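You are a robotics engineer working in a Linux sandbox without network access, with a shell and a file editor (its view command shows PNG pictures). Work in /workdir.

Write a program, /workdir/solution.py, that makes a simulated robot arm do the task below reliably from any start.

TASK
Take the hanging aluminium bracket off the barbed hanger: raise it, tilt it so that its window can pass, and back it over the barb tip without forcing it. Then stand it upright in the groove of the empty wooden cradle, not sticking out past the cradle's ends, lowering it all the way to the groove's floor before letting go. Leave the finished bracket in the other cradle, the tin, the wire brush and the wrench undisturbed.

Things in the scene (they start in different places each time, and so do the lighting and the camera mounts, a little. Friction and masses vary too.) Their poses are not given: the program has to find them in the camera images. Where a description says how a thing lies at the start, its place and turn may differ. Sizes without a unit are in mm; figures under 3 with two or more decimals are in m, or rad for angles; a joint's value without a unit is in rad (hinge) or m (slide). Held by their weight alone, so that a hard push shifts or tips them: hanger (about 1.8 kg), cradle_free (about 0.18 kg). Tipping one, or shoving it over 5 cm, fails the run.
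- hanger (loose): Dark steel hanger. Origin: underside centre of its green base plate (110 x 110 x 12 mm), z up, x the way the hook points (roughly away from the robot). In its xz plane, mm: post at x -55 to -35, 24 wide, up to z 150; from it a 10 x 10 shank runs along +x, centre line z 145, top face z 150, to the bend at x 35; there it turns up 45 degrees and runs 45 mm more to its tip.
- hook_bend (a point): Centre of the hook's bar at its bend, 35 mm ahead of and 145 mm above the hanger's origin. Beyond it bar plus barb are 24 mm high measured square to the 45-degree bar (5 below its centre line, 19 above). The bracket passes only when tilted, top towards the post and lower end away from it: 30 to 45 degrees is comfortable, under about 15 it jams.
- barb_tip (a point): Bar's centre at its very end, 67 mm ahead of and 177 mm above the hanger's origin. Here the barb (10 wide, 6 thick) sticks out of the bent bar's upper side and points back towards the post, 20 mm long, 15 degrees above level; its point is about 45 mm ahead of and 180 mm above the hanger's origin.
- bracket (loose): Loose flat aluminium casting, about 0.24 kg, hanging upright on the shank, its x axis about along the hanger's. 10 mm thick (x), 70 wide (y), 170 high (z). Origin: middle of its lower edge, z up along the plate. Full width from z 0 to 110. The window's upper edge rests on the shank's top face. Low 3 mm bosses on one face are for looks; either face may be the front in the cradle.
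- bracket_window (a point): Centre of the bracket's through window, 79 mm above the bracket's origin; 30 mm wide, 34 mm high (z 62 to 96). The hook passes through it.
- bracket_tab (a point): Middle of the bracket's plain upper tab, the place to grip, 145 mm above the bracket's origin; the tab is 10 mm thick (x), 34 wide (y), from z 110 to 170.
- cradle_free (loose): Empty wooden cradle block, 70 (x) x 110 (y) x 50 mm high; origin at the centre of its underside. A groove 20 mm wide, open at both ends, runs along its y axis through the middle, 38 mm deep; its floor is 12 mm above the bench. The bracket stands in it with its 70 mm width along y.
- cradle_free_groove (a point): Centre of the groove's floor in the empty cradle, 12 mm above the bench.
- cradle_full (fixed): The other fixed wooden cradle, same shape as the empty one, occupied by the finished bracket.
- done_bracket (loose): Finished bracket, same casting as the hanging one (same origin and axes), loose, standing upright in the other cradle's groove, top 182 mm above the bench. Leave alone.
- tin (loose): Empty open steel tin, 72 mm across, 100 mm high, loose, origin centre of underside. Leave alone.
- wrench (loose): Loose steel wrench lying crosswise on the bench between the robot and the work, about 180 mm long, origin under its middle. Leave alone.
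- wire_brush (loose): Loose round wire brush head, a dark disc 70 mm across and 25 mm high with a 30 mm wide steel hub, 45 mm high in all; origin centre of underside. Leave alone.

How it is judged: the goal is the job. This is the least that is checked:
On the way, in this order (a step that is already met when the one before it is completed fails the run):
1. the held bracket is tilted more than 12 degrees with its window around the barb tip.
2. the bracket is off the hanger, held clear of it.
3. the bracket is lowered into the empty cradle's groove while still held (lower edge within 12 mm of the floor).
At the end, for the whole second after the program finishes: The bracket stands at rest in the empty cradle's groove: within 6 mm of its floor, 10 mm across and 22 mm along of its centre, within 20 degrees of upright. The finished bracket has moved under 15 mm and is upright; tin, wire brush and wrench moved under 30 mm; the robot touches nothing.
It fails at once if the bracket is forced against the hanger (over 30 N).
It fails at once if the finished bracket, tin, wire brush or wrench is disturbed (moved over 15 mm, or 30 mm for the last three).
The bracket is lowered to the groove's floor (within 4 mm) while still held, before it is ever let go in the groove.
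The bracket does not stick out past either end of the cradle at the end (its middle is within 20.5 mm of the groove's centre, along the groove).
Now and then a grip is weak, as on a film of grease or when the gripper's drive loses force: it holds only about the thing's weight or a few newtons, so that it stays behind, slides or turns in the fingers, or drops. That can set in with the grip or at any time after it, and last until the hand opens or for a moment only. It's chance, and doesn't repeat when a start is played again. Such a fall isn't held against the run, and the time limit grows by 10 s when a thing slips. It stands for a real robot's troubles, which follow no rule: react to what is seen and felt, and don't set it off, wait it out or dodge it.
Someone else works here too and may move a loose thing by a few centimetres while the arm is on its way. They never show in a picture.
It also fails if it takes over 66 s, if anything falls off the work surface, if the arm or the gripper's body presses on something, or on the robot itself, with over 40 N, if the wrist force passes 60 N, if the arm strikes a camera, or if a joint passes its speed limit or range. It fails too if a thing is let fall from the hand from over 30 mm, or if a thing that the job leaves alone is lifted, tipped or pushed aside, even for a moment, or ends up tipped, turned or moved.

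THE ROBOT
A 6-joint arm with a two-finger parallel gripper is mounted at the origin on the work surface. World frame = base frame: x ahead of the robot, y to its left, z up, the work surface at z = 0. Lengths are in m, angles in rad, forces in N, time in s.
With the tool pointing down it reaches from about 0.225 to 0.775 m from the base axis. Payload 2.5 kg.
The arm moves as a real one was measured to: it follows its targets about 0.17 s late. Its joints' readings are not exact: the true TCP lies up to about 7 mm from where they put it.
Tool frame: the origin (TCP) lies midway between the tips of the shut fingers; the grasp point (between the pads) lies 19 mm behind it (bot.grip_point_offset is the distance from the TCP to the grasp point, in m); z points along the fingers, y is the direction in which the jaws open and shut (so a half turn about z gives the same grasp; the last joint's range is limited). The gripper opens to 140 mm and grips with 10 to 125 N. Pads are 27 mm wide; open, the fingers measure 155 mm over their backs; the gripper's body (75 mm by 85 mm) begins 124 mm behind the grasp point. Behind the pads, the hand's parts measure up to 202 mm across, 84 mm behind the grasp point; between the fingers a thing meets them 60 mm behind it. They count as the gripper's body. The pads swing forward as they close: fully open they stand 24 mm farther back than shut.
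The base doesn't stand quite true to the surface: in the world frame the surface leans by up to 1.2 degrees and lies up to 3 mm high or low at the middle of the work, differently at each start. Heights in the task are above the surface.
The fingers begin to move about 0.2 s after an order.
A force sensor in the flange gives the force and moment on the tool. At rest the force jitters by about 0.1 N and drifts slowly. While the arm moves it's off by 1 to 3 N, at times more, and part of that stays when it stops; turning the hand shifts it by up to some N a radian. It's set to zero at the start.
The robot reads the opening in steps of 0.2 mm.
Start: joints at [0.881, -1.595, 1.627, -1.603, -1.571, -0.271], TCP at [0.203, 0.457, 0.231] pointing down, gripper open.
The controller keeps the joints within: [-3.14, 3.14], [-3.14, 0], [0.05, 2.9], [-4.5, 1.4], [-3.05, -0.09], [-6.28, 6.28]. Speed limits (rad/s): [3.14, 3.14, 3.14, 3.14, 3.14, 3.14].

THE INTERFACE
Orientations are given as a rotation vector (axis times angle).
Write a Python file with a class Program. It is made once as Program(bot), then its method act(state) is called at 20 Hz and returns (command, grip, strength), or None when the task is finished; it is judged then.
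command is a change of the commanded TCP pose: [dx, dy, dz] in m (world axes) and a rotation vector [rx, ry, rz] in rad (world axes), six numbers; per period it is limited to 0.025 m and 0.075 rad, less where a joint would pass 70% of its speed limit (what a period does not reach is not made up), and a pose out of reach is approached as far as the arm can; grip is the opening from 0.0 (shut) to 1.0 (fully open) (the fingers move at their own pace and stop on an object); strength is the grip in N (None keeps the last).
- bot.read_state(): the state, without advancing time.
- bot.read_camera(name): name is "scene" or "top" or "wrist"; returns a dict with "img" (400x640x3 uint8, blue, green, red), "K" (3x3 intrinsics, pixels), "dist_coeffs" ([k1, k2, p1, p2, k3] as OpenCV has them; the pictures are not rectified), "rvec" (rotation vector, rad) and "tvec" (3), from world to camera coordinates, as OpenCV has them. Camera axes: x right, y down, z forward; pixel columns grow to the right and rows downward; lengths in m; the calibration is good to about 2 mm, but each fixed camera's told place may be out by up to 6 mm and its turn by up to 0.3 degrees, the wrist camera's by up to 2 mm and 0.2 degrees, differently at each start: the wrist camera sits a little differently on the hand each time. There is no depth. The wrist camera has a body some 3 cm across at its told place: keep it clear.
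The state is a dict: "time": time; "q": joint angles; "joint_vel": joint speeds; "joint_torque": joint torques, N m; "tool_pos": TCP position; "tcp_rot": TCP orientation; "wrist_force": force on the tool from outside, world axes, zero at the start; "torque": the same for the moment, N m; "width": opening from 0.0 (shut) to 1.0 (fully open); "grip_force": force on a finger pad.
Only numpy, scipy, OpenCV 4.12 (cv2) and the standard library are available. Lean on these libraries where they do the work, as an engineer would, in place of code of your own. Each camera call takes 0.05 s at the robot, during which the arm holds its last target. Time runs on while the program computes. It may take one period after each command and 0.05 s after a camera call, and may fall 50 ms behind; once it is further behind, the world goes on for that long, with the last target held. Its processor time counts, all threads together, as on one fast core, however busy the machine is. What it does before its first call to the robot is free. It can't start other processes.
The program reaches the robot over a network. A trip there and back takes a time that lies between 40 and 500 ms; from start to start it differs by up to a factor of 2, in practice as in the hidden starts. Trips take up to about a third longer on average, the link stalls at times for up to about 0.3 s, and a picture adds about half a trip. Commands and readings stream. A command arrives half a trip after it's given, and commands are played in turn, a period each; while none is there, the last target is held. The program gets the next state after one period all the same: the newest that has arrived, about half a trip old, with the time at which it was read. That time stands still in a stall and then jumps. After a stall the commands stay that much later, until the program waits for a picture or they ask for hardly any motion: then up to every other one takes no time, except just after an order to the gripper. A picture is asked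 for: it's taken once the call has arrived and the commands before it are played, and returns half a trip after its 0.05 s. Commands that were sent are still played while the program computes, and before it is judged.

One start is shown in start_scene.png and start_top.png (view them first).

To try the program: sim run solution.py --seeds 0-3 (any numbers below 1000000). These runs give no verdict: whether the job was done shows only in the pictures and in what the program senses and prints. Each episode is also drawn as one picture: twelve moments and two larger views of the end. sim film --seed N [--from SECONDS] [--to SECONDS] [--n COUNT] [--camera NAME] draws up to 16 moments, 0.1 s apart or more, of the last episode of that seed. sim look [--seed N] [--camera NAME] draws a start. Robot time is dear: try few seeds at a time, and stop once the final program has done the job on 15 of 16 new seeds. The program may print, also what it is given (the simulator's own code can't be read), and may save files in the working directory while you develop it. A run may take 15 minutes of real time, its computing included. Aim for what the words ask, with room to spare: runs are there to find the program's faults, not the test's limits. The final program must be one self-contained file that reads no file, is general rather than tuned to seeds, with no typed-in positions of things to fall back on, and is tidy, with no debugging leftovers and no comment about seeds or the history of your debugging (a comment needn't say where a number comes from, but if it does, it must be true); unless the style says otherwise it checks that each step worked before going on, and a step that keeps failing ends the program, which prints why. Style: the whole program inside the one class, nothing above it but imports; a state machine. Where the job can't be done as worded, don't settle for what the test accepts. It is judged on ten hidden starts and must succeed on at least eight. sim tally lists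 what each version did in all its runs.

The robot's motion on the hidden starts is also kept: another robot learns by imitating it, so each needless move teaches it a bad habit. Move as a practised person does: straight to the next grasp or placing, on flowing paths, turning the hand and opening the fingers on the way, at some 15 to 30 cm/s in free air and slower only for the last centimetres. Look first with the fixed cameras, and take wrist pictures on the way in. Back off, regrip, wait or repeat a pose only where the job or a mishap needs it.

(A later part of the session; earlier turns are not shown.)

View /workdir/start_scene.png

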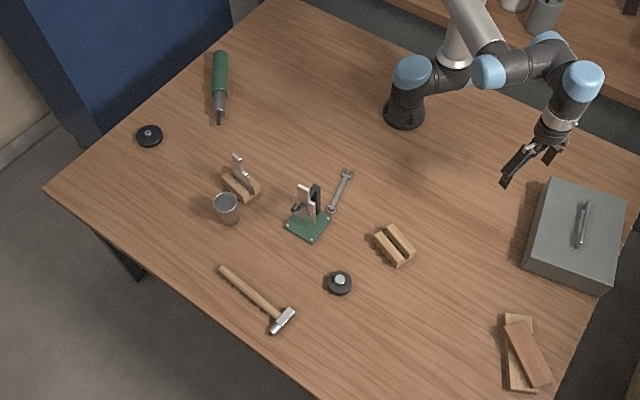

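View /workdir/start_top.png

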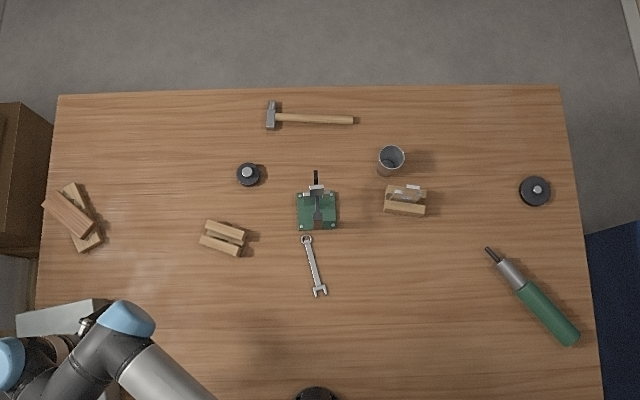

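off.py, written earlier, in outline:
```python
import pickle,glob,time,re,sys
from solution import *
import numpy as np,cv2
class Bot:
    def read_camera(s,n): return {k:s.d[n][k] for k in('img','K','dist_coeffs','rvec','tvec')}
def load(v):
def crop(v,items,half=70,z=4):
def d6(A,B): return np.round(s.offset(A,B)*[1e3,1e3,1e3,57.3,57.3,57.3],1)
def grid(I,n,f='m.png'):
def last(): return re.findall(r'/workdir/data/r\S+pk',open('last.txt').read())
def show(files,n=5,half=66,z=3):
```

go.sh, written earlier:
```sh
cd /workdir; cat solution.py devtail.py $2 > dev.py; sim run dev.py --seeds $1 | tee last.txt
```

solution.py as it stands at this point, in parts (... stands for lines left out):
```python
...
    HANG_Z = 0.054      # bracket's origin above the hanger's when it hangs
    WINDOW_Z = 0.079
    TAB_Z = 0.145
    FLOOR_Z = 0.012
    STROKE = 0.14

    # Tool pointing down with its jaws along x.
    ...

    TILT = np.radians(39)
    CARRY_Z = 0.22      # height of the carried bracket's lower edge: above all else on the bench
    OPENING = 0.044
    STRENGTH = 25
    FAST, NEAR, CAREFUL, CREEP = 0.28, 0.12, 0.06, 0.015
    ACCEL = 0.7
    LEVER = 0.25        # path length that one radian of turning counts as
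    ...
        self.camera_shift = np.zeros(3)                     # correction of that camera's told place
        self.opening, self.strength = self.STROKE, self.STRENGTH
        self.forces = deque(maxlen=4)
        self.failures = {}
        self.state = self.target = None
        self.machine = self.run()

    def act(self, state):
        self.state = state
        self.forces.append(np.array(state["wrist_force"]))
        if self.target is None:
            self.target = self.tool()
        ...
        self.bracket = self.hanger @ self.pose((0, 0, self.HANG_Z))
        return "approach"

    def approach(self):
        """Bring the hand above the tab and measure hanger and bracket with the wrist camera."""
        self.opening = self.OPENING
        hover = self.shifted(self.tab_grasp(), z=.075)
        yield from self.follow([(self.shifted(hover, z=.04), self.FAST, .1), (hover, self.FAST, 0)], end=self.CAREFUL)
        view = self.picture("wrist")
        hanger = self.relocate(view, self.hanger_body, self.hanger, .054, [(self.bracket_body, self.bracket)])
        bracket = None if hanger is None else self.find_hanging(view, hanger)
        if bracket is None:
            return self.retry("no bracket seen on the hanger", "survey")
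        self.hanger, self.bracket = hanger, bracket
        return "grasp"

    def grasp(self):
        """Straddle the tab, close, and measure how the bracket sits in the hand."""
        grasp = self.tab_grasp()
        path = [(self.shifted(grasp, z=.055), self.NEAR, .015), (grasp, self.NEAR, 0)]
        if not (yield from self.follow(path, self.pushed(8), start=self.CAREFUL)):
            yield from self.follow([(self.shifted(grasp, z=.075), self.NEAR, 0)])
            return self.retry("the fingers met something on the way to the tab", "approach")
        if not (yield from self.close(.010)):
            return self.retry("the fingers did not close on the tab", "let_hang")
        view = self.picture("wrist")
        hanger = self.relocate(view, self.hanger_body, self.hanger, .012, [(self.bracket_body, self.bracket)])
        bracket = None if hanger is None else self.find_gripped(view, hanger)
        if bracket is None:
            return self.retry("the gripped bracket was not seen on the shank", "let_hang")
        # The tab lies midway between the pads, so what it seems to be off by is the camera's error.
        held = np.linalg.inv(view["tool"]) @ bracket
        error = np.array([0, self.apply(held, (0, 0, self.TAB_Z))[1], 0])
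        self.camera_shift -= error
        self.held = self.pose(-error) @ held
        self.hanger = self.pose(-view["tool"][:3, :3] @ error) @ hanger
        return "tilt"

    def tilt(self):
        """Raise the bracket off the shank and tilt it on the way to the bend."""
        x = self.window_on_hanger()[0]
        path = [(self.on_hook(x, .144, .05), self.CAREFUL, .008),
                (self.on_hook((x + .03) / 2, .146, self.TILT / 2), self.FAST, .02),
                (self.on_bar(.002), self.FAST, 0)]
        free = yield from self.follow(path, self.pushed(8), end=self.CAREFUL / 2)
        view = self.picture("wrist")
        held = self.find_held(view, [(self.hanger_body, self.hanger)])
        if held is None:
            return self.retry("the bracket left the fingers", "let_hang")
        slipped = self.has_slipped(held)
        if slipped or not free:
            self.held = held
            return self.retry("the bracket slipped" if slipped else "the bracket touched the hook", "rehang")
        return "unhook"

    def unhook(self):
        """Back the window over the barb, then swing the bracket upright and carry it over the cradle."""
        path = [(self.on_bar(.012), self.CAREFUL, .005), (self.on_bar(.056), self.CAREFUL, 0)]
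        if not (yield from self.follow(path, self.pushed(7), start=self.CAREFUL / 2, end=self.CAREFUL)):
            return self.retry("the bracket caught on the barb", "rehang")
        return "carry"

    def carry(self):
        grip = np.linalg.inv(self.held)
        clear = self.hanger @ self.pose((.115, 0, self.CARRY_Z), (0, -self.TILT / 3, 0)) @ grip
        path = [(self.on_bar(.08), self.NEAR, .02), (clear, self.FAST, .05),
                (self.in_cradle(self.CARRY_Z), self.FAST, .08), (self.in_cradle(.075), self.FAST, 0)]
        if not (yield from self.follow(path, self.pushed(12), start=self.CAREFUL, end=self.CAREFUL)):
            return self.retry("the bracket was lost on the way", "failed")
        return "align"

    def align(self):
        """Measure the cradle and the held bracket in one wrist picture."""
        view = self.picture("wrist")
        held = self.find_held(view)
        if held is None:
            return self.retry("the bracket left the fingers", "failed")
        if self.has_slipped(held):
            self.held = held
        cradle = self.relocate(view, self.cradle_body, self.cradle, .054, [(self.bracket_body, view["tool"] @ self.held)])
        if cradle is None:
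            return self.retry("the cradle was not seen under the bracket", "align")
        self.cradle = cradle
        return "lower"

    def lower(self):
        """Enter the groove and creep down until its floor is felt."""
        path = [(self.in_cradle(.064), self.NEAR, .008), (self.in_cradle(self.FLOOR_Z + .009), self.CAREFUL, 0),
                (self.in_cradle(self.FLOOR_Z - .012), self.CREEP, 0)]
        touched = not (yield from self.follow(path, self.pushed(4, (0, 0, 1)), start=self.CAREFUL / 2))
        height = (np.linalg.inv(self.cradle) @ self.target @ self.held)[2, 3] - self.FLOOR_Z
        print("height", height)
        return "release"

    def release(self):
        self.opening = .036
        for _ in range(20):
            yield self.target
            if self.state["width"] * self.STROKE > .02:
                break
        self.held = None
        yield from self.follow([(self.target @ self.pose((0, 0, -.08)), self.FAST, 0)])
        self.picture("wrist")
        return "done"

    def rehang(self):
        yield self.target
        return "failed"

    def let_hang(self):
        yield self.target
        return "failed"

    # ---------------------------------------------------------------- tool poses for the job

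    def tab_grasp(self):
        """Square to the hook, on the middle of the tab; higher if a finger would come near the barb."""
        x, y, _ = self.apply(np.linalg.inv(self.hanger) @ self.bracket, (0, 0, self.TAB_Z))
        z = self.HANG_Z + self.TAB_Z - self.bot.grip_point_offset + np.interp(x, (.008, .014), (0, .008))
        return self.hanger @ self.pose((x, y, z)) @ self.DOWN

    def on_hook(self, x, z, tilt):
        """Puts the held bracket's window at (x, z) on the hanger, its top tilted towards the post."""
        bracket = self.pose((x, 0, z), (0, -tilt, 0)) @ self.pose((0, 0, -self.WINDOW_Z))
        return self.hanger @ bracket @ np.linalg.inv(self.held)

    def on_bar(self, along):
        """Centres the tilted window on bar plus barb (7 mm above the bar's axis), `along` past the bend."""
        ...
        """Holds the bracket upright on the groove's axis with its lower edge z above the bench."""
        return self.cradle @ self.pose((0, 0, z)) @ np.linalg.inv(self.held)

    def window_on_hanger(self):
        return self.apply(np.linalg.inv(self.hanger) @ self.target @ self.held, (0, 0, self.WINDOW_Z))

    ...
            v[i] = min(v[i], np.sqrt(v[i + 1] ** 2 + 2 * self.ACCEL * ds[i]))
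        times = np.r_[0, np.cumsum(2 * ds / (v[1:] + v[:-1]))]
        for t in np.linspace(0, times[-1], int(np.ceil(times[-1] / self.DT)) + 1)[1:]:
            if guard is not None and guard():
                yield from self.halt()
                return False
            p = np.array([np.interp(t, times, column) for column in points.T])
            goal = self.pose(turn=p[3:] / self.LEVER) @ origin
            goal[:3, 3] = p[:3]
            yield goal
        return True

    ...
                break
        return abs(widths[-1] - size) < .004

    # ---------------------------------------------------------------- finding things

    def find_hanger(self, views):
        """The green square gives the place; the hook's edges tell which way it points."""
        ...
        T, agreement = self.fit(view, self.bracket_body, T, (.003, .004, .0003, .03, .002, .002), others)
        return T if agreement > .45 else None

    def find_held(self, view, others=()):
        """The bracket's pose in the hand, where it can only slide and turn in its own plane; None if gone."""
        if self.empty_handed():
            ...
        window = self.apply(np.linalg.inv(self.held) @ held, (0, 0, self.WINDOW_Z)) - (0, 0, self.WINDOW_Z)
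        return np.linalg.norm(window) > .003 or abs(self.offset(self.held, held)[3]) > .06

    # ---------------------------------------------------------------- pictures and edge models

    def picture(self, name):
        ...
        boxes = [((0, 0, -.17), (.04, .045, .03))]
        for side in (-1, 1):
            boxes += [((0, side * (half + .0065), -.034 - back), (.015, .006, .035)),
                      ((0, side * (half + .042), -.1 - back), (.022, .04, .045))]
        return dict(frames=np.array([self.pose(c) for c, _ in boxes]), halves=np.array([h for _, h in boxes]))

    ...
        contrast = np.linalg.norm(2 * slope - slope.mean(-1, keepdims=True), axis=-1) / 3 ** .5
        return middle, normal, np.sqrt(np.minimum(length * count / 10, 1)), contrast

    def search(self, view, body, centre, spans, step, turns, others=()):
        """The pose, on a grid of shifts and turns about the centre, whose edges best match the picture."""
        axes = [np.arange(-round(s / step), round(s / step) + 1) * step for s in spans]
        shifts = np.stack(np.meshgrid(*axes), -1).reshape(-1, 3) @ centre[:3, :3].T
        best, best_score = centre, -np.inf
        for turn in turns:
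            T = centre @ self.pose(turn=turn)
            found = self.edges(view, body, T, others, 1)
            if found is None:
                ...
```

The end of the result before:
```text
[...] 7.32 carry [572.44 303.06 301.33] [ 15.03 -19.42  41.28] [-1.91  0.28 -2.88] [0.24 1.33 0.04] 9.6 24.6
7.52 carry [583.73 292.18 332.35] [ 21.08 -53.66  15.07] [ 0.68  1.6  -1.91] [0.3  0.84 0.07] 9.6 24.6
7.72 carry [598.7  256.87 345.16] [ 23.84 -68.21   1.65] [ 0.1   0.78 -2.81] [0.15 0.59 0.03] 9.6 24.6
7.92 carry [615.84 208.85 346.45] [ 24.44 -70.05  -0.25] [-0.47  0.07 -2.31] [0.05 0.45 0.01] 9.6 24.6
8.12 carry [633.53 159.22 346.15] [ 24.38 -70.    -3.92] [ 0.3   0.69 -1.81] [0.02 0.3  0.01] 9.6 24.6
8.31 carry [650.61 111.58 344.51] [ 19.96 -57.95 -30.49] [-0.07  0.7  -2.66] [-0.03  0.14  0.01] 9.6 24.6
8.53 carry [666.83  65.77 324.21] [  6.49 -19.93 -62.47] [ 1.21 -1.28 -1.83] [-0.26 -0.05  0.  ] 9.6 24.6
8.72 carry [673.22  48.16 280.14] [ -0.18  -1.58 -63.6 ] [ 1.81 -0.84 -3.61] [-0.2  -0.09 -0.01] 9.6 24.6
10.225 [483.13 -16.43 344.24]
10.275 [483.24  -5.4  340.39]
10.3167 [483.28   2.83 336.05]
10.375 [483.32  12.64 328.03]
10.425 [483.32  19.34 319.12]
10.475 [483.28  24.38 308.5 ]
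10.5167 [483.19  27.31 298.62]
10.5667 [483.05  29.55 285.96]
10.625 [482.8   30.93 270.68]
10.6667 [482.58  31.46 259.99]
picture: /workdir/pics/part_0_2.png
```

View /workdir/pics/part_0_2.png

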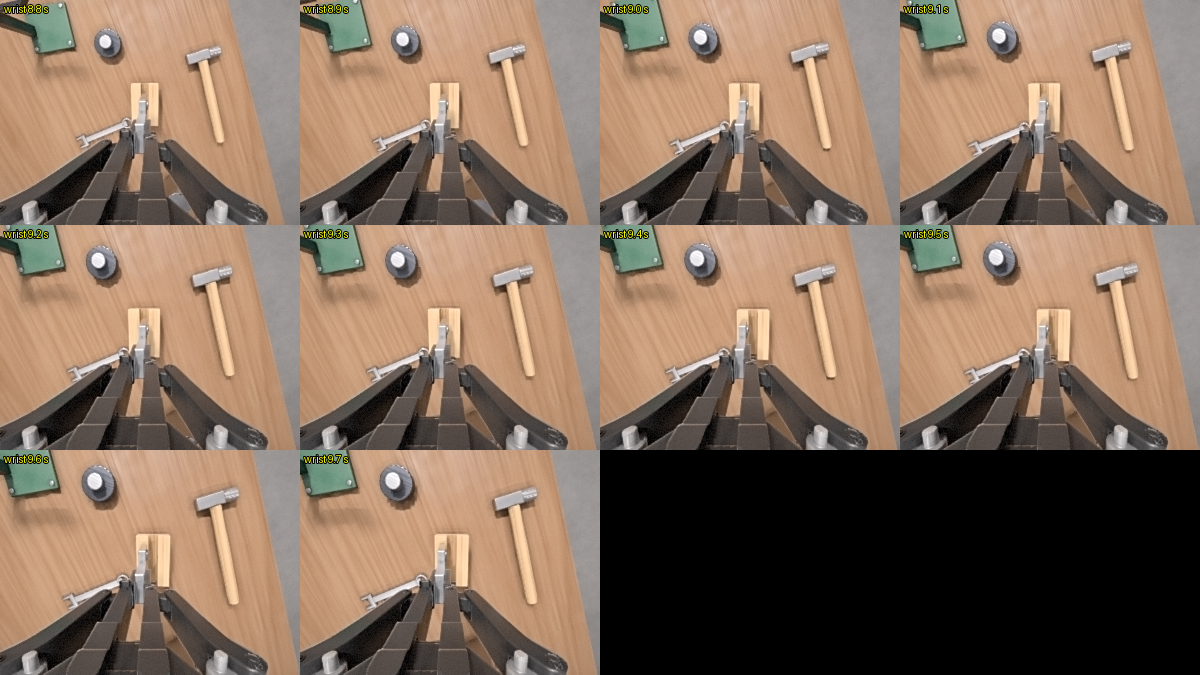

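```bash
cd /workdir; python3 - <<'E'
s=open('/workdir/solution.py').read()
def rep(a,b):
    global s
    assert s.count(a)==1,(a,s.count(a));s=s.replace(a,b)
a=s.index("    def approach(self)");b=s.index("    # ---------------------------------------------------------------- tool poses")
s=s[:a]+'''    def approach(self):
        """Bring the hand just above the tab and measure hanger and bracket with the wrist camera."""
        self.opening = self.OPENING
        hover = self.shifted(self.hanging_grasp(), .066)
        yield from self.follow(self.arc_to(hover, .04), end=self.SLOW)
        view = self.picture("wrist")
        hanger = self.relocate(view, self.hanger_body, self.hanger, .054, [(self.bracket_body, self.bracket)])
        bracket = None if hanger is None else self.find_hanging(view, hanger)
        if bracket is None:
            return self.retry("no bracket seen on the hanger", "lost")
        self.hanger, self.bracket = hanger, bracket
        return "grasp"

    def grasp(self):
        """Straddle the tab, close, and measure how the bracket sits in the hand."""
        grasp = self.hanging_grasp()
        path = [(self.shifted(grasp, .052), self.NEAR, .015), (grasp, self.NEAR, 0)]
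        if not (yield from self.follow(path, self.pushed(8), start=self.SLOW)):
            return self.retry("the fingers met something on the way to the tab", "let_hang")
        if not (yield from self.close(.010)):
            return self.retry("the fingers did not close on the tab", "let_hang")
        view = self.picture("wrist")
        hanger = self.relocate(view, self.hanger_body, self.hanger, .012, [(self.bracket_body, self.bracket)])
        bracket = None if hanger is None else self.find_gripped(view, hanger)
        if bracket is None:
            return self.retry("the gripped bracket was not seen on the shank", "let_hang")
        # The tab lies midway between the pads, so what it seems to be off by is the camera's error.
        held = np.linalg.inv(view["tool"]) @ bracket
        error = np.array([0, self.apply(held, (0, 0, self.TAB_Z))[1], 0])
        self.camera_shift -= error
        self.held = self.pose(-error) @ held
        self.hanger = self.pose(-view["tool"][:3, :3] @ error) @ hanger
        return "tilt"

    def tilt(self):
        """Raise the bracket off the shank, tilt it on the way to the bend, and see that it came along."""
        x = self.window_on_hanger()[0]
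        path = [(self.on_hook(x, .144, .05), self.CAREFUL, .008),
                (self.on_hook((x + .03) / 2, .146, self.TILT / 2), self.FAST, .02),
                (self.on_bar(.002), self.FAST, 0)]
        if not (yield from self.follow(path, self.pushed(9), end=self.SLOW)):
            return self.retry("the bracket snagged while being tilted", "rehang")
        if self.check_hold(self.picture("wrist"), [(self.hanger_body, self.hanger)]) != "firm":
            return self.retry("the bracket slipped on the hook", "rehang")
        return "unhook"

    def unhook(self):
        """Back the window along the bar and over the barb."""
        path = [(self.on_bar(.012), self.CAREFUL, .005), (self.on_bar(.058), self.CAREFUL, 0)]
        if not (yield from self.follow(path, self.pushed(6), start=self.SLOW, end=self.CAREFUL)):
            return self.retry("the bracket caught on the barb", "rehang")
        return "carry"

    def carry(self):
        """Leave the hook, swing the bracket upright and bring it over the groove."""
        clear = self.hanger @ self.pose((.115, 0, self.CARRY_Z), (0, -self.TILT / 3, 0)) @ np.linalg.inv(self.held)
        path = [(self.on_bar(.08), self.NEAR, .02), (clear, self.FAST, .05),
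                (self.in_cradle(self.CARRY_Z), self.FAST, .08), (self.in_cradle(.085), self.FAST, 0),
                (self.in_cradle(self.READY_Z), self.NEAR, 0)]
        if not (yield from self.follow(path, self.pushed(12), start=self.CAREFUL, end=self.SLOW)):
            return self.retry("the carry was interrupted", "lost")
        return "align"

    def align(self):
        """Measure the held bracket and the cradle below it in one wrist picture."""
        view = self.picture("wrist")
        if self.check_hold(view) == "gone":
            return self.retry("the bracket left the fingers", "lost")
        cradle = self.relocate(view, self.cradle_body, self.cradle, .054, [(self.bracket_body, view["tool"] @ self.held)])
        if cradle is None:
            return self.retry("the cradle was not seen under the bracket", "align")
        self.cradle = cradle
        return "lower"

    def lower(self):
        """Ease the lower edge past the rim, go down the groove, and creep until the floor is felt."""
        path = [(self.in_cradle(self.READY_Z - .004), self.NEAR, .004), (self.in_cradle(self.RIM_Z + .005), self.CAREFUL, 0),
                (self.in_cradle(self.RIM_Z - .006), self.SLOW, 0), (self.in_cradle(self.FLOOR_Z + .008), self.CAREFUL, 0),
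                (self.in_cradle(self.FLOOR_Z - .012), self.CREEP, 0)]
        yield from self.follow(path, self.pushed(4, (0, 0, 1)), start=self.SLOW)
        view = self.picture("wrist")
        if self.check_hold(view) == "gone":
            return self.retry("the bracket left the fingers", "lost")
        bracket = view["tool"] @ self.held
        cradle = self.relocate(view, self.cradle_body, self.cradle, .054, [(self.bracket_body, bracket)])
        if cradle is not None and self.is_seated(cradle, bracket):
            self.cradle, self.bracket = cradle, bracket
            return "release"
        rise = self.READY_Z - self.offset(self.cradle, self.target @ self.held)[2]
        yield from self.follow([(self.shifted(self.target, rise), self.NEAR, 0)], self.pushed(30))
        return self.retry("the bracket did not reach the groove's floor", "align")

    def release(self):
        """Open, draw the hand back, and see that the bracket stands in the groove."""
        yield from self.open_and_withdraw()
        self.picture("wrist")
        return "done"

    def rehang(self):
        """Take the bracket back down the bar and upright, to just above its rest on the shank."""
        if self.check_hold(self.picture("wrist"), [(self.hanger_body, self.hanger)]) == "gone":
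            return "let_hang"
        x, _, z = self.window_on_hanger()
        along = (x - .035 + z - .145) * .5 ** .5
        path = [(self.on_hook(.012, .136, 0), self.FAST, 0)]
        if along > -.012:
            back = self.pose(self.hanger[:3, :3] @ (1, 0, 1) * -max(along, 0) * .5 ** .5) @ self.target
            path = [(back, self.CAREFUL, .005), (self.on_hook(.022, .142, self.TILT / 2), self.FAST, .02)] + path
        yield from self.follow(path, self.pushed(12))
        return "let_hang"

    def let_hang(self):
        """Leave the bracket to the hook and rise for a fresh grip."""
        yield from self.open_and_withdraw()
        return "approach"

    def lost(self):
        for _ in range(30):
            yield self.target
        self.picture("wrist"), self.picture("top"), self.picture("scene")
        return "failed"

'''+s[b:]
rep("def tab_grasp","def hanging_grasp")
rep("    FLOOR_Z = 0.012\n","    FLOOR_Z, RIM_Z = 0.012, 0.05\n")
rep("    OPENING = 0.044\n    STRENGTH = 25\n","    READY_Z = 0.064     # the same for the last look before the groove\n    OPENING = 0.048\n    STRENGTH = 18       # firm, yet the tab slides before the wrist is overloaded\n")
rep("FAST, NEAR, CAREFUL, CREEP = 0.28, 0.12, 0.06, 0.015","FAST, NEAR, CAREFUL, SLOW, CREEP = 0.28, 0.12, 0.06, 0.025, 0.014")
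rep('''    def window_on_hanger(self):''','''    def arc_to(self, goal, lift):
        """Waypoints that come down on the goal from above, unless the hand is there already."""
        distance = np.linalg.norm((goal - self.target)[:2, 3])
        over = [(self.shifted(goal, lift), self.FAST, .1)] if distance > .06 else []
        return over + [(goal, self.FAST, 0)]

    def is_seated(self, cradle, bracket):
        x, y, z = self.offset(cradle, bracket)[:3]
        print("seated", x, y, z - self.FLOOR_Z)
        return abs(x) < .009 and abs(y) < .014 and z < self.FLOOR_Z + .01

    def window_on_hanger(self):''')
rep('''    # ---------------------------------------------------------------- finding things
''','''    def open_and_withdraw(self):
        gripped = self.state["width"] * self.STROKE
        self.held, self.opening = None, max(self.opening, gripped + .026)
        for _ in range(20):
            if self.state["width"] * self.STROKE > min(gripped + .003, self.opening - .002):
                break
            yield self.target
        yield from self.follow([(self.target @ self.pose((0, 0, -.07)), self.FAST, 0)])

    # ---------------------------------------------------------------- finding things
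''')
a=s.index("    def find_held(");b=s.index("    # ---------------------------------------------------------------- pictures and")
s=s[:a]+'''    def check_hold(self, view, others=()):
        """Says "firm", "slipped" or "gone"; after a slip, updates the bracket's pose in the hand."""
        if self.empty_handed():
            return "gone"
        expected = view["tool"] @ self.held
        T = self.search(view, self.bracket_body, expected @ self.pose((0, 0, -.008)), (0, .004, .032), .002,
                        self.turns(0, 12, 2), others, pivot=(0, 0, self.TAB_Z))
        sigma = (.0005, .004, .004, .05, .002, .002)
        T, agreement = self.fit(view, self.bracket_body, T, sigma, others)
        _, unmoved = self.fit(view, self.bracket_body, expected, np.full(6, 1e-4), others)
        window = self.apply(np.linalg.inv(expected) @ T, (0, 0, self.WINDOW_Z)) - (0, 0, self.WINDOW_Z)
        print("window", np.round(window * 1000, 1))
        if np.linalg.norm(window) < .004 or agreement < unmoved + .05:
            return "firm"
        self.held = np.linalg.inv(view["tool"]) @ T
        return "slipped"

'''+s[b:]
rep("step, turns, others=()):","step, turns, others=(), pivot=(0, 0, 0)):")
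rep("T = centre @ self.pose(turn=turn)","T = centre @ self.pose(pivot, turn) @ self.pose(np.negative(pivot))")
rep("side * (half + .042), -.1 - back), (.022, .04, .045)","side * (half + .046), -.1 - back), (.022, .037, .045)")
rep('''            if guard is not None and guard():
                yield from self.halt()
                return False
''','''            if guard is not None and guard():
                yield from self.halt()
                return False
            # A slow move is slow because a touch is likely: it does not go on without fresh readings.
            while guard is not None and self.stale > 1 and np.interp(t, times, v) <= self.CAREFUL:
                yield self.target
''')
rep('''        self.state = state
''','''        self.stale = self.stale + 1 if self.state and state["time"] == self.state["time"] else 0
        self.state = state
''')
rep("        self.failures = {}\n","        self.stale = 0                                      # periods without a new reading\n        self.failures = {}\n")
open('/workdir/solution.py','w').write(s)
E
bash go.sh 2-9; python3 -c "
from off import *
show(last(),6,half=53)"
```

View /workdir/m.png

```text
seed 2: ran (14.98 s, 0.3 s of it while the program computed)
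  peaks (forces smoothed over 0.04 s; joint_speed as a share of its limit): {'wrist_N': 30.1, 'joint_speed': 0.49}; upsets: ['cradle_free was moved 19 mm at 9.2 s']
  printed:
    /workdir/data/r1799214430.8038.pk
    [0.0] survey
    [0.0] approach
          hanger [-2.0, -4.7, 6.2, 0.1, -1.7, -0.6] 0.76
          bracket [1.7, -3.9, 6.2, 0.2, -0.7, -0.4] 0.54
    [2.4] grasp
          hanger [-0.1, 0.4, 2.8, -0.0, -0.0, 0.2] 0.84
          bracket [2.3, 0.5, 2.9, -0.1, -1.0, -0.2] 0.63
    [3.9] tilt
          bracket [-0.1, -21.1, -11.3, -10.0, -0.0, -0.0] 0.55
          bracket [0.0, 0.0, 0.0, 0.0, 0.0, 0.0] 0.52
    window [ -0.2  -7.4 -12.6]
    [5.4] unhook
    [6.5] carry
    [9.1] align
          bracket [-0.2, -15.0, 1.2, -5.0, -0.0, 0.0] 0.7
          bracket [0.0, 0.0, -0.0, 0.0, 0.0, 0.0] 0.68
    window [-0.2 -8.   0.9]
          cradle [-2.0, -2.1, 3.4, -1.5, -0.1, 0.2] 0.89
    [9.1] lower
          bracket [-0.3, 0.4, -3.6, 0.2, -0.0, 0.0] 0.61
          bracket [-0.0, 0.0, -0.0, 0.0, 0.0, 0.0] 0.53
    window [-0.3  0.1 -3.6]
          cradle [18.6, -2.8, 0.7, -1.6, 0.1, 0.2] 0.86
    seated -0.017390566138667185 0.0012177138538071453 0.03869514924856668
    10.3 s: the bracket did not reach the groove's floor
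    [10.3] align
          bracket [-0.4, -5.8, -2.0, -2.0, 0.1, 0.0] 0.71
          bracket [-0.0, 0.0, -0.0, 0.0, 0.0, 0.0] 0.62
    window [-0.3 -3.1 -2. ]
          cradle [18.7, -2.9, 1.2, -1.6, 0.2, -0.1] 0.85
    [10.3] lower
          bracket [-0.4, -6.0, 0.2, -2.3, 0.1, 0.0] 0.69
          bracket [-0.0, 0.0, -0.0, 0.0, 0.0, 0.0] 0.58
    window [-0.3 -2.9  0.1]
          cradle [-0.3, 0.7, 0.8, -1.5, 0.1, 0.6] 0.88
    seated 0.0007911464906581456 -0.0011789167144453105 0.0007890588210318177
    [12.4] release
    END done
seed 3: ran (21.26 s, 0.22 s of it while the program computed)
  peaks (forces smoothed over 0.04 s; joint_speed as a share of its limit): {'wrist_N': 26.19, 'joint_speed': 0.43}; upsets: ['cradle_free was moved 25 mm at 16.3 s']
  printed:
    /workdir/data/r1799214430.8028.pk
    [0.0] survey
    [0.0] approach
          hanger [1.6, 0.9, 2.2, -0.0, -0.6, 0.1] 0.72
          bracket [7.9, 0.9, 2.2, -0.3, -0.2, -0.4] 0.78
    [3.9] grasp
          hanger [0.4, 0.1, -4.8, 0.5, -0.7, 0.8] 0.82
          bracket [0.1, -1.9, -4.6, 0.1, -0.4, 0.5] 0.69
    [5.3] tilt
          bracket [-0.4, -17.2, -17.1, -8.4, 0.1, 0.0] 0.59
          bracket [0.0, -0.0, 0.0, 0.0, 0.0, 0.0] 0.46
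    window [ -0.3  -5.7 -17.9]
    6.7 s: the bracket slipped on the hook
    [6.7] rehang
          bracket [0.3, -13.3, 10.8, -3.6, 0.1, -0.0] 0.47
          bracket [-0.0, -0.0, 0.0, 0.0, 0.0, 0.0] 0.56
    window [ 0.4 -8.4 10.6]
    [8.1] let_hang
    [9.1] approach
          hanger [-0.5, -0.9, 0.4, -0.3, 0.2, -0.4] 0.78
          bracket [3.0, -1.4, -4.3, -0.5, 0.2, 1.2] 0.71
    [9.6] grasp
          hanger [0.5, 0.6, 0.3, 0.0, -0.1, -0.0] 0.84
          bracket [2.7, -0.7, 0.4, 0.2, -1.0, -0.2] 0.57
    [11.0] tilt
          bracket [0.2, 4.7, -0.1, 2.2, 0.1, -0.0] 0.49
          bracket [0.1, 0.0, -0.0, 0.0, 0.0, -0.0] 0.48
    window [ 0.3  1.6 -0.2]
    [12.5] unhook
    [13.6] carry
    [16.6] align
          bracket [-0.0, 14.6, 7.0, 7.5, -0.0, -0.0] 0.68
          bracket [0.1, -0.0, -0.0, 0.0, 0.0, -0.0] 0.53
    window [-0.1  4.3  6.3]
          cradle [0.6, 25.8, 0.6, -0.0, 0.0, 0.1] 0.97
    [16.6] lower
          bracket [-0.3, -0.1, -1.6, -0.6, 0.1, 0.0] 0.66
          bracket [-0.0, 0.0, 0.0, 0.0, 0.0, 0.0] 0.57
    window [-0.1  0.7 -1.6]
          cradle [0.3, 0.2, -0.7, -0.3, -0.2, 0.1] 0.81
    seated 0.0005581545947368483 -0.001065609952355731 0.003356834216326012
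    [18.8] release
    END done
seed 4: ran (13.8 s, 0.22 s of it while the program computed)
  peaks (forces smoothed over 0.04 s; joint_speed as a share of its limit): {'wrist_N': 22.37, 'joint_speed': 0.49}
  printed:
    /workdir/data/r1799214430.8038.pk
    [0.0] survey
    [0.0] approach
          hanger [3.1, -2.8, 3.5, -1.0, 0.6, 1.4] 0.75
          bracket [12.1, -1.4, 3.5, -1.1, 1.2, 4.2] 0.84
    [2.8] grasp
          hanger [-0.0, -0.3, 1.3, -0.1, -0.1, 0.1] 0.82
          bracket [0.8, 0.5, 1.2, 0.3, -0.6, -2.8] 0.67
    [4.3] tilt
          bracket [-0.1, 0.6, 1.0, 0.3, 0.1, 0.0] 0.7
          bracket [-0.0, -0.0, 0.0, 0.0, 0.0, 0.0] 0.65
    window [-0.   0.2  1. ]
    [5.8] unhook
    [7.0] carry
    [9.5] align
          bracket [0.0, -0.7, -0.4, -0.2, 0.0, 0.0] 0.7
          bracket [0.0, -0.0, -0.0, 0.0, 0.0, 0.0] 0.67
    window [ 0.  -0.4 -0.4]
          cradle [6.7, -3.5, 2.6, -1.3, -0.0, 0.5] 0.87
    [9.5] lower
          bracket [-0.0, 1.1, 3.1, 0.1, 0.0, 0.0] 0.63
          bracket [-0.0, 0.0, -0.0, 0.0, 0.0, 0.0] 0.61
    window [0.  0.9 3.1]
          cradle [-0.2, -1.4, 3.3, -1.7, 0.2, 0.0] 0.8
    seated 0.0013267519697190977 0.0003328554983748899 0.0023326429569143926
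    [11.2] release
    END done
seed 5: ran (21.01 s, 0.18 s of it while the program computed)
  peaks (forces smoothed over 0.04 s; joint_speed as a share of its limit): {'wrist_N': 9.03, 'joint_speed': 0.51}
  printed:
    /workdir/data/r1799214430.8034.pk
    [0.0] survey
    [0.0] approach
          hanger [6.2, 2.1, 3.5, 0.2, -1.1, 1.0] 0.75
          bracket [-5.9, 2.9, 3.4, 0.2, 0.1, 1.0] 0.58
    [3.1] grasp
          hanger [0.1, 0.1, -0.7, -0.0, -0.4, 0.2] 0.82
          bracket [3.3, 1.0, -0.9, 0.4, -1.3, 0.0] 0.66
    [4.6] tilt
          bracket [-0.3, -20.5, -6.0, -10.0, -0.0, -0.0] 0.63
          bracket [-0.0, 0.0, -0.0, 0.0, 0.0, 0.0] 0.56
    window [-0.3 -6.8 -7.2]
    6.1 s: the bracket slipped on the hook
    [6.1] rehang
          bracket [-0.1, -29.7, 4.1, -10.3, 0.0, 0.0] 0.61
          bracket [-0.0, 0.0, 0.0, 0.0, 0.0, 0.0] 0.55
    window [ -0.1 -15.6   2.9]
    [7.8] let_hang
    [8.8] approach
          hanger [-0.4, 4.4, 0.2, -0.2, 0.4, 3.5] 0.77
          bracket [10.2, 14.5, -0.5, 0.3, -0.6, 4.4] 0.66
    [9.5] grasp
          hanger [0.1, 1.0, -0.8, 0.6, -0.5, 0.6] 0.79
          bracket [-1.4, -19.2, -0.6, -0.4, -0.6, -0.7] 0.44
    11.1 s: the gripped bracket was not seen on the shank
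    [11.1] let_hang
    [12.2] approach
          hanger [0.1, 0.5, 0.4, 0.2, -0.2, 0.4] 0.77
          bracket [-2.5, -6.4, 0.5, -1.6, 0.9, 0.3] 0.7
    [12.3] grasp
          hanger [-0.1, 0.3, -0.2, 0.3, -0.2, -0.0] 0.83
          bracket [1.8, -11.5, -0.5, 2.0, -1.7, -0.5] 0.42
    13.8 s: the gripped bracket was not seen on the shank
    [13.8] let_hang
    [14.9] approach
          hanger [0.1, -0.1, 0.2, -0.0, 0.0, 0.0] 0.79
          bracket [1.2, 1.1, 0.3, 0.7, -0.4, -0.3] 0.72
    [15.1] grasp
          hanger [-0.3, 0.2, -0.8, 0.2, -0.3, -0.4] 0.83
          bracket [1.0, -2.3, -0.8, 2.3, -1.2, -0.1] 0.43
    16.6 s: the gripped bracket was not seen on the shank
    [16.6] let_hang
    [17.9] approach
          hanger [-0.2, 0.2, -0.2, -0.1, 0.1, -0.6] 0.79
          bracket [0.1, -0.2, -0.2, -0.4, 0.0, 0.1] 0.69
    [18.0] grasp
          hanger [-0.1, 0.2, -0.4, 0.2, -0.3, 0.3] 0.83
          bracket [0.0, -2.3, -0.5, -0.1, -1.2, -0.8] 0.42
    Giving up: the gripped bracket was not seen on the shank, 4 times.
    END failed
seed 6: ran (17.72 s, 0.21 s of it while the program computed)
  peaks (forces smoothed over 0.04 s; joint_speed as a share of its limit): {'wrist_N': 23.55, 'joint_speed': 0.46}
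  printed:
    /workdir/data/r1799214443.3344.pk
    [0.0] survey
    [0.0] approach
          hanger [0.5, -1.5, 3.5, 0.4, 0.7, -1.2] 0.78
          bracket [15.3, -1.4, 3.5, 0.8, -0.3, -4.1] 0.64
    [4.2] grasp
          hanger [-0.1, 0.6, 1.2, 0.1, -0.1, 0.1] 0.79
          bracket [-2.6, 0.2, 1.0, -0.0, 0.9, 2.8] 0.6
    [5.9] tilt
          bracket [0.1, 0.3, -0.1, -0.0, -0.1, -0.0] 0.58
          bracket [-0.0, 0.0, -0.0, 0.0, 0.0, 0.0] 0.58
    window [ 0.   0.3 -0.1]
    [7.4] unhook
    [8.5] carry
    [12.4] align
          bracket [0.1, 0.4, 0.6, 0.2, -0.0, -0.0] 0.63
          bracket [0.0, -0.0, 0.0, 0.0, 0.0, 0.0] 0.6
    window [0.1 0.1 0.6]
          cradle [4.5, 1.5, 8.9, -0.1, -0.1, 0.1] 0.73
    [12.4] lower
          bracket [-0.2, 0.6, 2.8, -0.1, 0.0, 0.0] 0.64
          bracket [-0.1, 0.1, -0.0, -0.0, -0.0, 0.0] 0.61
    window [-0.1  0.7  2.8]
          cradle [0.0, 0.8, 1.9, 0.8, -0.1, -0.0] 0.81
    seated 0.0014739654310704786 -0.0004980414951494261 -0.00472557438470354
    [14.9] release
    END done
seed 7: ran (16.3 s, 0.28 s of it while the program computed)
  peaks (forces smoothed over 0.04 s; joint_speed as a share of its limit): {'wrist_N': 21.56, 'joint_speed': 0.44}
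  printed:
    /workdir/data/r1799214446.7260.pk
    [0.0] survey
    [0.0] approach
          hanger [0.0, -1.4, -1.8, 0.8, -0.3, 0.6] 0.79
          bracket [3.2, -2.0, -1.8, 0.7, -0.5, 4.9] 0.67
    [4.1] grasp
          hanger [0.2, 0.3, 0.1, -0.1, -0.3, 0.0] 0.84
          bracket [-1.4, 0.9, 0.2, 0.2, 0.2, -4.3] 0.69
    [5.7] tilt
          bracket [0.5, 1.5, 0.3, 0.5, 0.0, -0.0] 0.57
          bracket [0.0, 0.0, 0.0, 0.0, 0.0, 0.0] 0.47
    window [0.6 0.7 0.3]
    [7.1] unhook
    [8.2] carry
    [11.7] align
          bracket [0.4, -0.2, -0.1, -0.6, -0.0, -0.0] 0.7
          bracket [0.1, 0.0, -0.0, 0.0, 0.0, 0.0] 0.64
    window [ 0.4  0.7 -0.2]
          cradle [2.5, -2.2, 7.8, -1.3, 0.2, -0.0] 0.84
    [11.7] lower
          bracket [0.3, 1.6, 6.3, -0.3, 0.1, 0.0] 0.64
          bracket [0.0, 0.0, -0.0, 0.0, 0.0, 0.0] 0.54
    window [0.4 2.  6.3]
          cradle [-0.3, -0.8, 1.4, -1.7, 0.1, 0.2] 0.83
    seated 0.0014335822866624603 0.0011339236572536042 0.006823728448326575
    [13.7] release
    END done
seed 8: ran (16.87 s, 0.22 s of it while the program computed)
  peaks (forces smoothed over 0.04 s; joint_speed as a share of its limit): {'wrist_N': 26.68, 'joint_speed': 0.52}; upsets: ['cradle_free was moved 16 mm at 10.9 s']
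  printed:
    /workdir/data/r1799214447.7952.pk
    [0.0] survey
    [0.0] approach
          hanger [3.2, 1.0, 3.8, -0.3, 0.2, 1.1] 0.83
          bracket [-2.1, 0.3, 4.1, -0.8, 0.6, -3.1] 0.89
    [2.2] grasp
          hanger [-0.1, -0.1, -0.3, 0.1, -0.4, 0.1] 0.85
          bracket [-0.1, 0.2, -0.6, 0.2, -0.5, 4.2] 0.73
    [3.9] tilt
          bracket [-0.1, 0.8, -0.9, 0.5, 0.1, -0.0] 0.69
          bracket [-0.0, -0.0, 0.0, 0.0, 0.0, 0.0] 0.68
    window [-0.1  0.  -0.9]
    [5.3] unhook
    [6.4] carry
    [10.4] align
          bracket [0.3, 0.6, -1.1, 0.3, -0.0, -0.0] 0.62
          bracket [0.1, 0.0, -0.0, 0.0, 0.0, 0.0] 0.62
    window [ 0.3  0.2 -1.1]
          cradle [4.9, 2.2, 3.6, -0.9, 0.1, 0.4] 0.81
    [10.4] lower
          bracket [-0.4, 1.8, -7.0, 1.2, -0.1, 0.0] 0.51
          bracket [0.0, 0.0, -0.0, 0.0, 0.0, 0.0] 0.52
    window [-0.4  0.1 -7. ]
          cradle [7.5, 14.7, 2.1, 0.4, 0.1, -0.2] 0.92
    seated -0.006270126333403292 -0.015428238937728128 0.035011240469940086
    11.9 s: the bracket did not reach the groove's floor
    [11.9] align
          bracket [-0.2, -4.7, 0.6, -1.6, 0.0, 0.0] 0.6
          bracket [-0.0, 0.0, -0.0, 0.0, 0.0, 0.0] 0.6
    window [-0.2 -2.4  0.6]
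          cradle [7.7, 14.2, 2.8, 0.3, -0.1, -0.3] 0.94
    [11.9] lower
          bracket [0.5, 2.7, 7.4, 0.2, 0.0, 0.0] 0.57
          bracket [-0.0, 0.0, -0.0, 0.0, 0.0, 0.0] 0.54
    window [0.5 2.4 7.4]
          cradle [-0.1, 1.1, -0.1, 0.6, 0.2, 0.3] 0.82
    seated 0.0011680862436104777 -0.0016312151030034305 -0.0034766565523715234
    [14.3] release
    END done
seed 9: ran (16.75 s, 0.28 s of it while the program computed)
  peaks (forces smoothed over 0.04 s; joint_speed as a share of its limit): {'wrist_N': 34.38, 'joint_speed': 0.37}; upsets: ['cradle_free was moved 22 mm at 11.5 s']
  printed:
    /workdir/data/r1799214450.3682.pk
    [0.0] survey
    [0.0] approach
          hanger [-6.8, -5.7, 0.6, -0.9, 0.6, -0.1] 0.74
          bracket [10.5, -3.8, 0.3, -0.9, 0.8, 1.7] 0.73
    [3.8] grasp
          hanger [-0.1, 0.7, 1.2, 0.2, -0.0, 0.2] 0.77
          bracket [0.1, 0.0, 1.3, 0.0, -0.0, -1.9] 0.61
    [5.3] tilt
          bracket [0.2, 0.2, 2.3, -0.2, 0.1, -0.0] 0.58
          bracket [0.1, 0.0, -0.0, -0.0, 0.0, -0.0] 0.57
    window [0.3 0.4 2.3]
    [6.7] unhook
    [7.8] carry
    [10.7] align
          bracket [-0.0, -17.8, -2.9, -8.0, 0.1, 0.0] 0.66
          bracket [0.0, -0.0, -0.0, 0.0, 0.0, 0.0] 0.61
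    window [ 0.1 -6.8 -3.7]
          cradle [-2.7, -0.5, -0.4, -1.1, -0.1, 0.6] 0.82
    [10.7] lower
          bracket [-0.4, -32.3, -6.2, -12.3, 0.0, 0.0] 0.62
          bracket [0.0, 0.0, -0.0, 0.0, 0.0, 0.0] 0.62
    window [ -0.4 -15.4  -8. ]
          cradle [-22.1, -4.7, 1.0, 0.1, 0.0, -0.2] 0.81
    seated 0.02374830553046814 0.004693926219182725 0.03844773016500941
    12.1 s: the bracket did not reach the groove's floor
    [12.1] align
          bracket [-0.4, -32.7, -6.2, -12.3, 0.0, 0.0] 0.52
          bracket [0.0, 0.0, -0.0, 0.0, 0.0, 0.0] 0.56
    window [ -0.4 -15.9  -8.1]
          cradle [-22.0, -4.7, 0.6, 0.5, -0.1, -0.8] 0.82
    [12.1] lower
          bracket [-0.6, -31.7, -5.7, -13.6, -0.0, 0.0] 0.45
          bracket [0.0, 0.0, -0.0, 0.0, 0.0, 0.0] 0.6
    window [ -0.6 -13.2  -7.9]
          cradle [0.1, 0.1, 0.5, 0.1, -0.1, 0.5] 0.88
    seated 0.0009288453167347055 -0.00015431441462663426 0.0005292471175334431
    [14.2] release
    END done
seed 2 drawn, picture: /workdir/pics/film_38_2.png
seed 3 drawn, picture: /workdir/pics/film_38_3.png
seed 4 drawn, picture: /workdir/pics/film_38_4.png
seed 5 drawn, picture: /workdir/pics/film_38_5.png
seed 6 drawn, picture: /workdir/pics/film_38_6.png
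seed 7 drawn, picture: /workdir/pics/film_38_7.png
seed 8 drawn, picture: /workdir/pics/film_38_8.png
seed 9 drawn, picture: /workdir/pics/film_38_9.png
8 run
```

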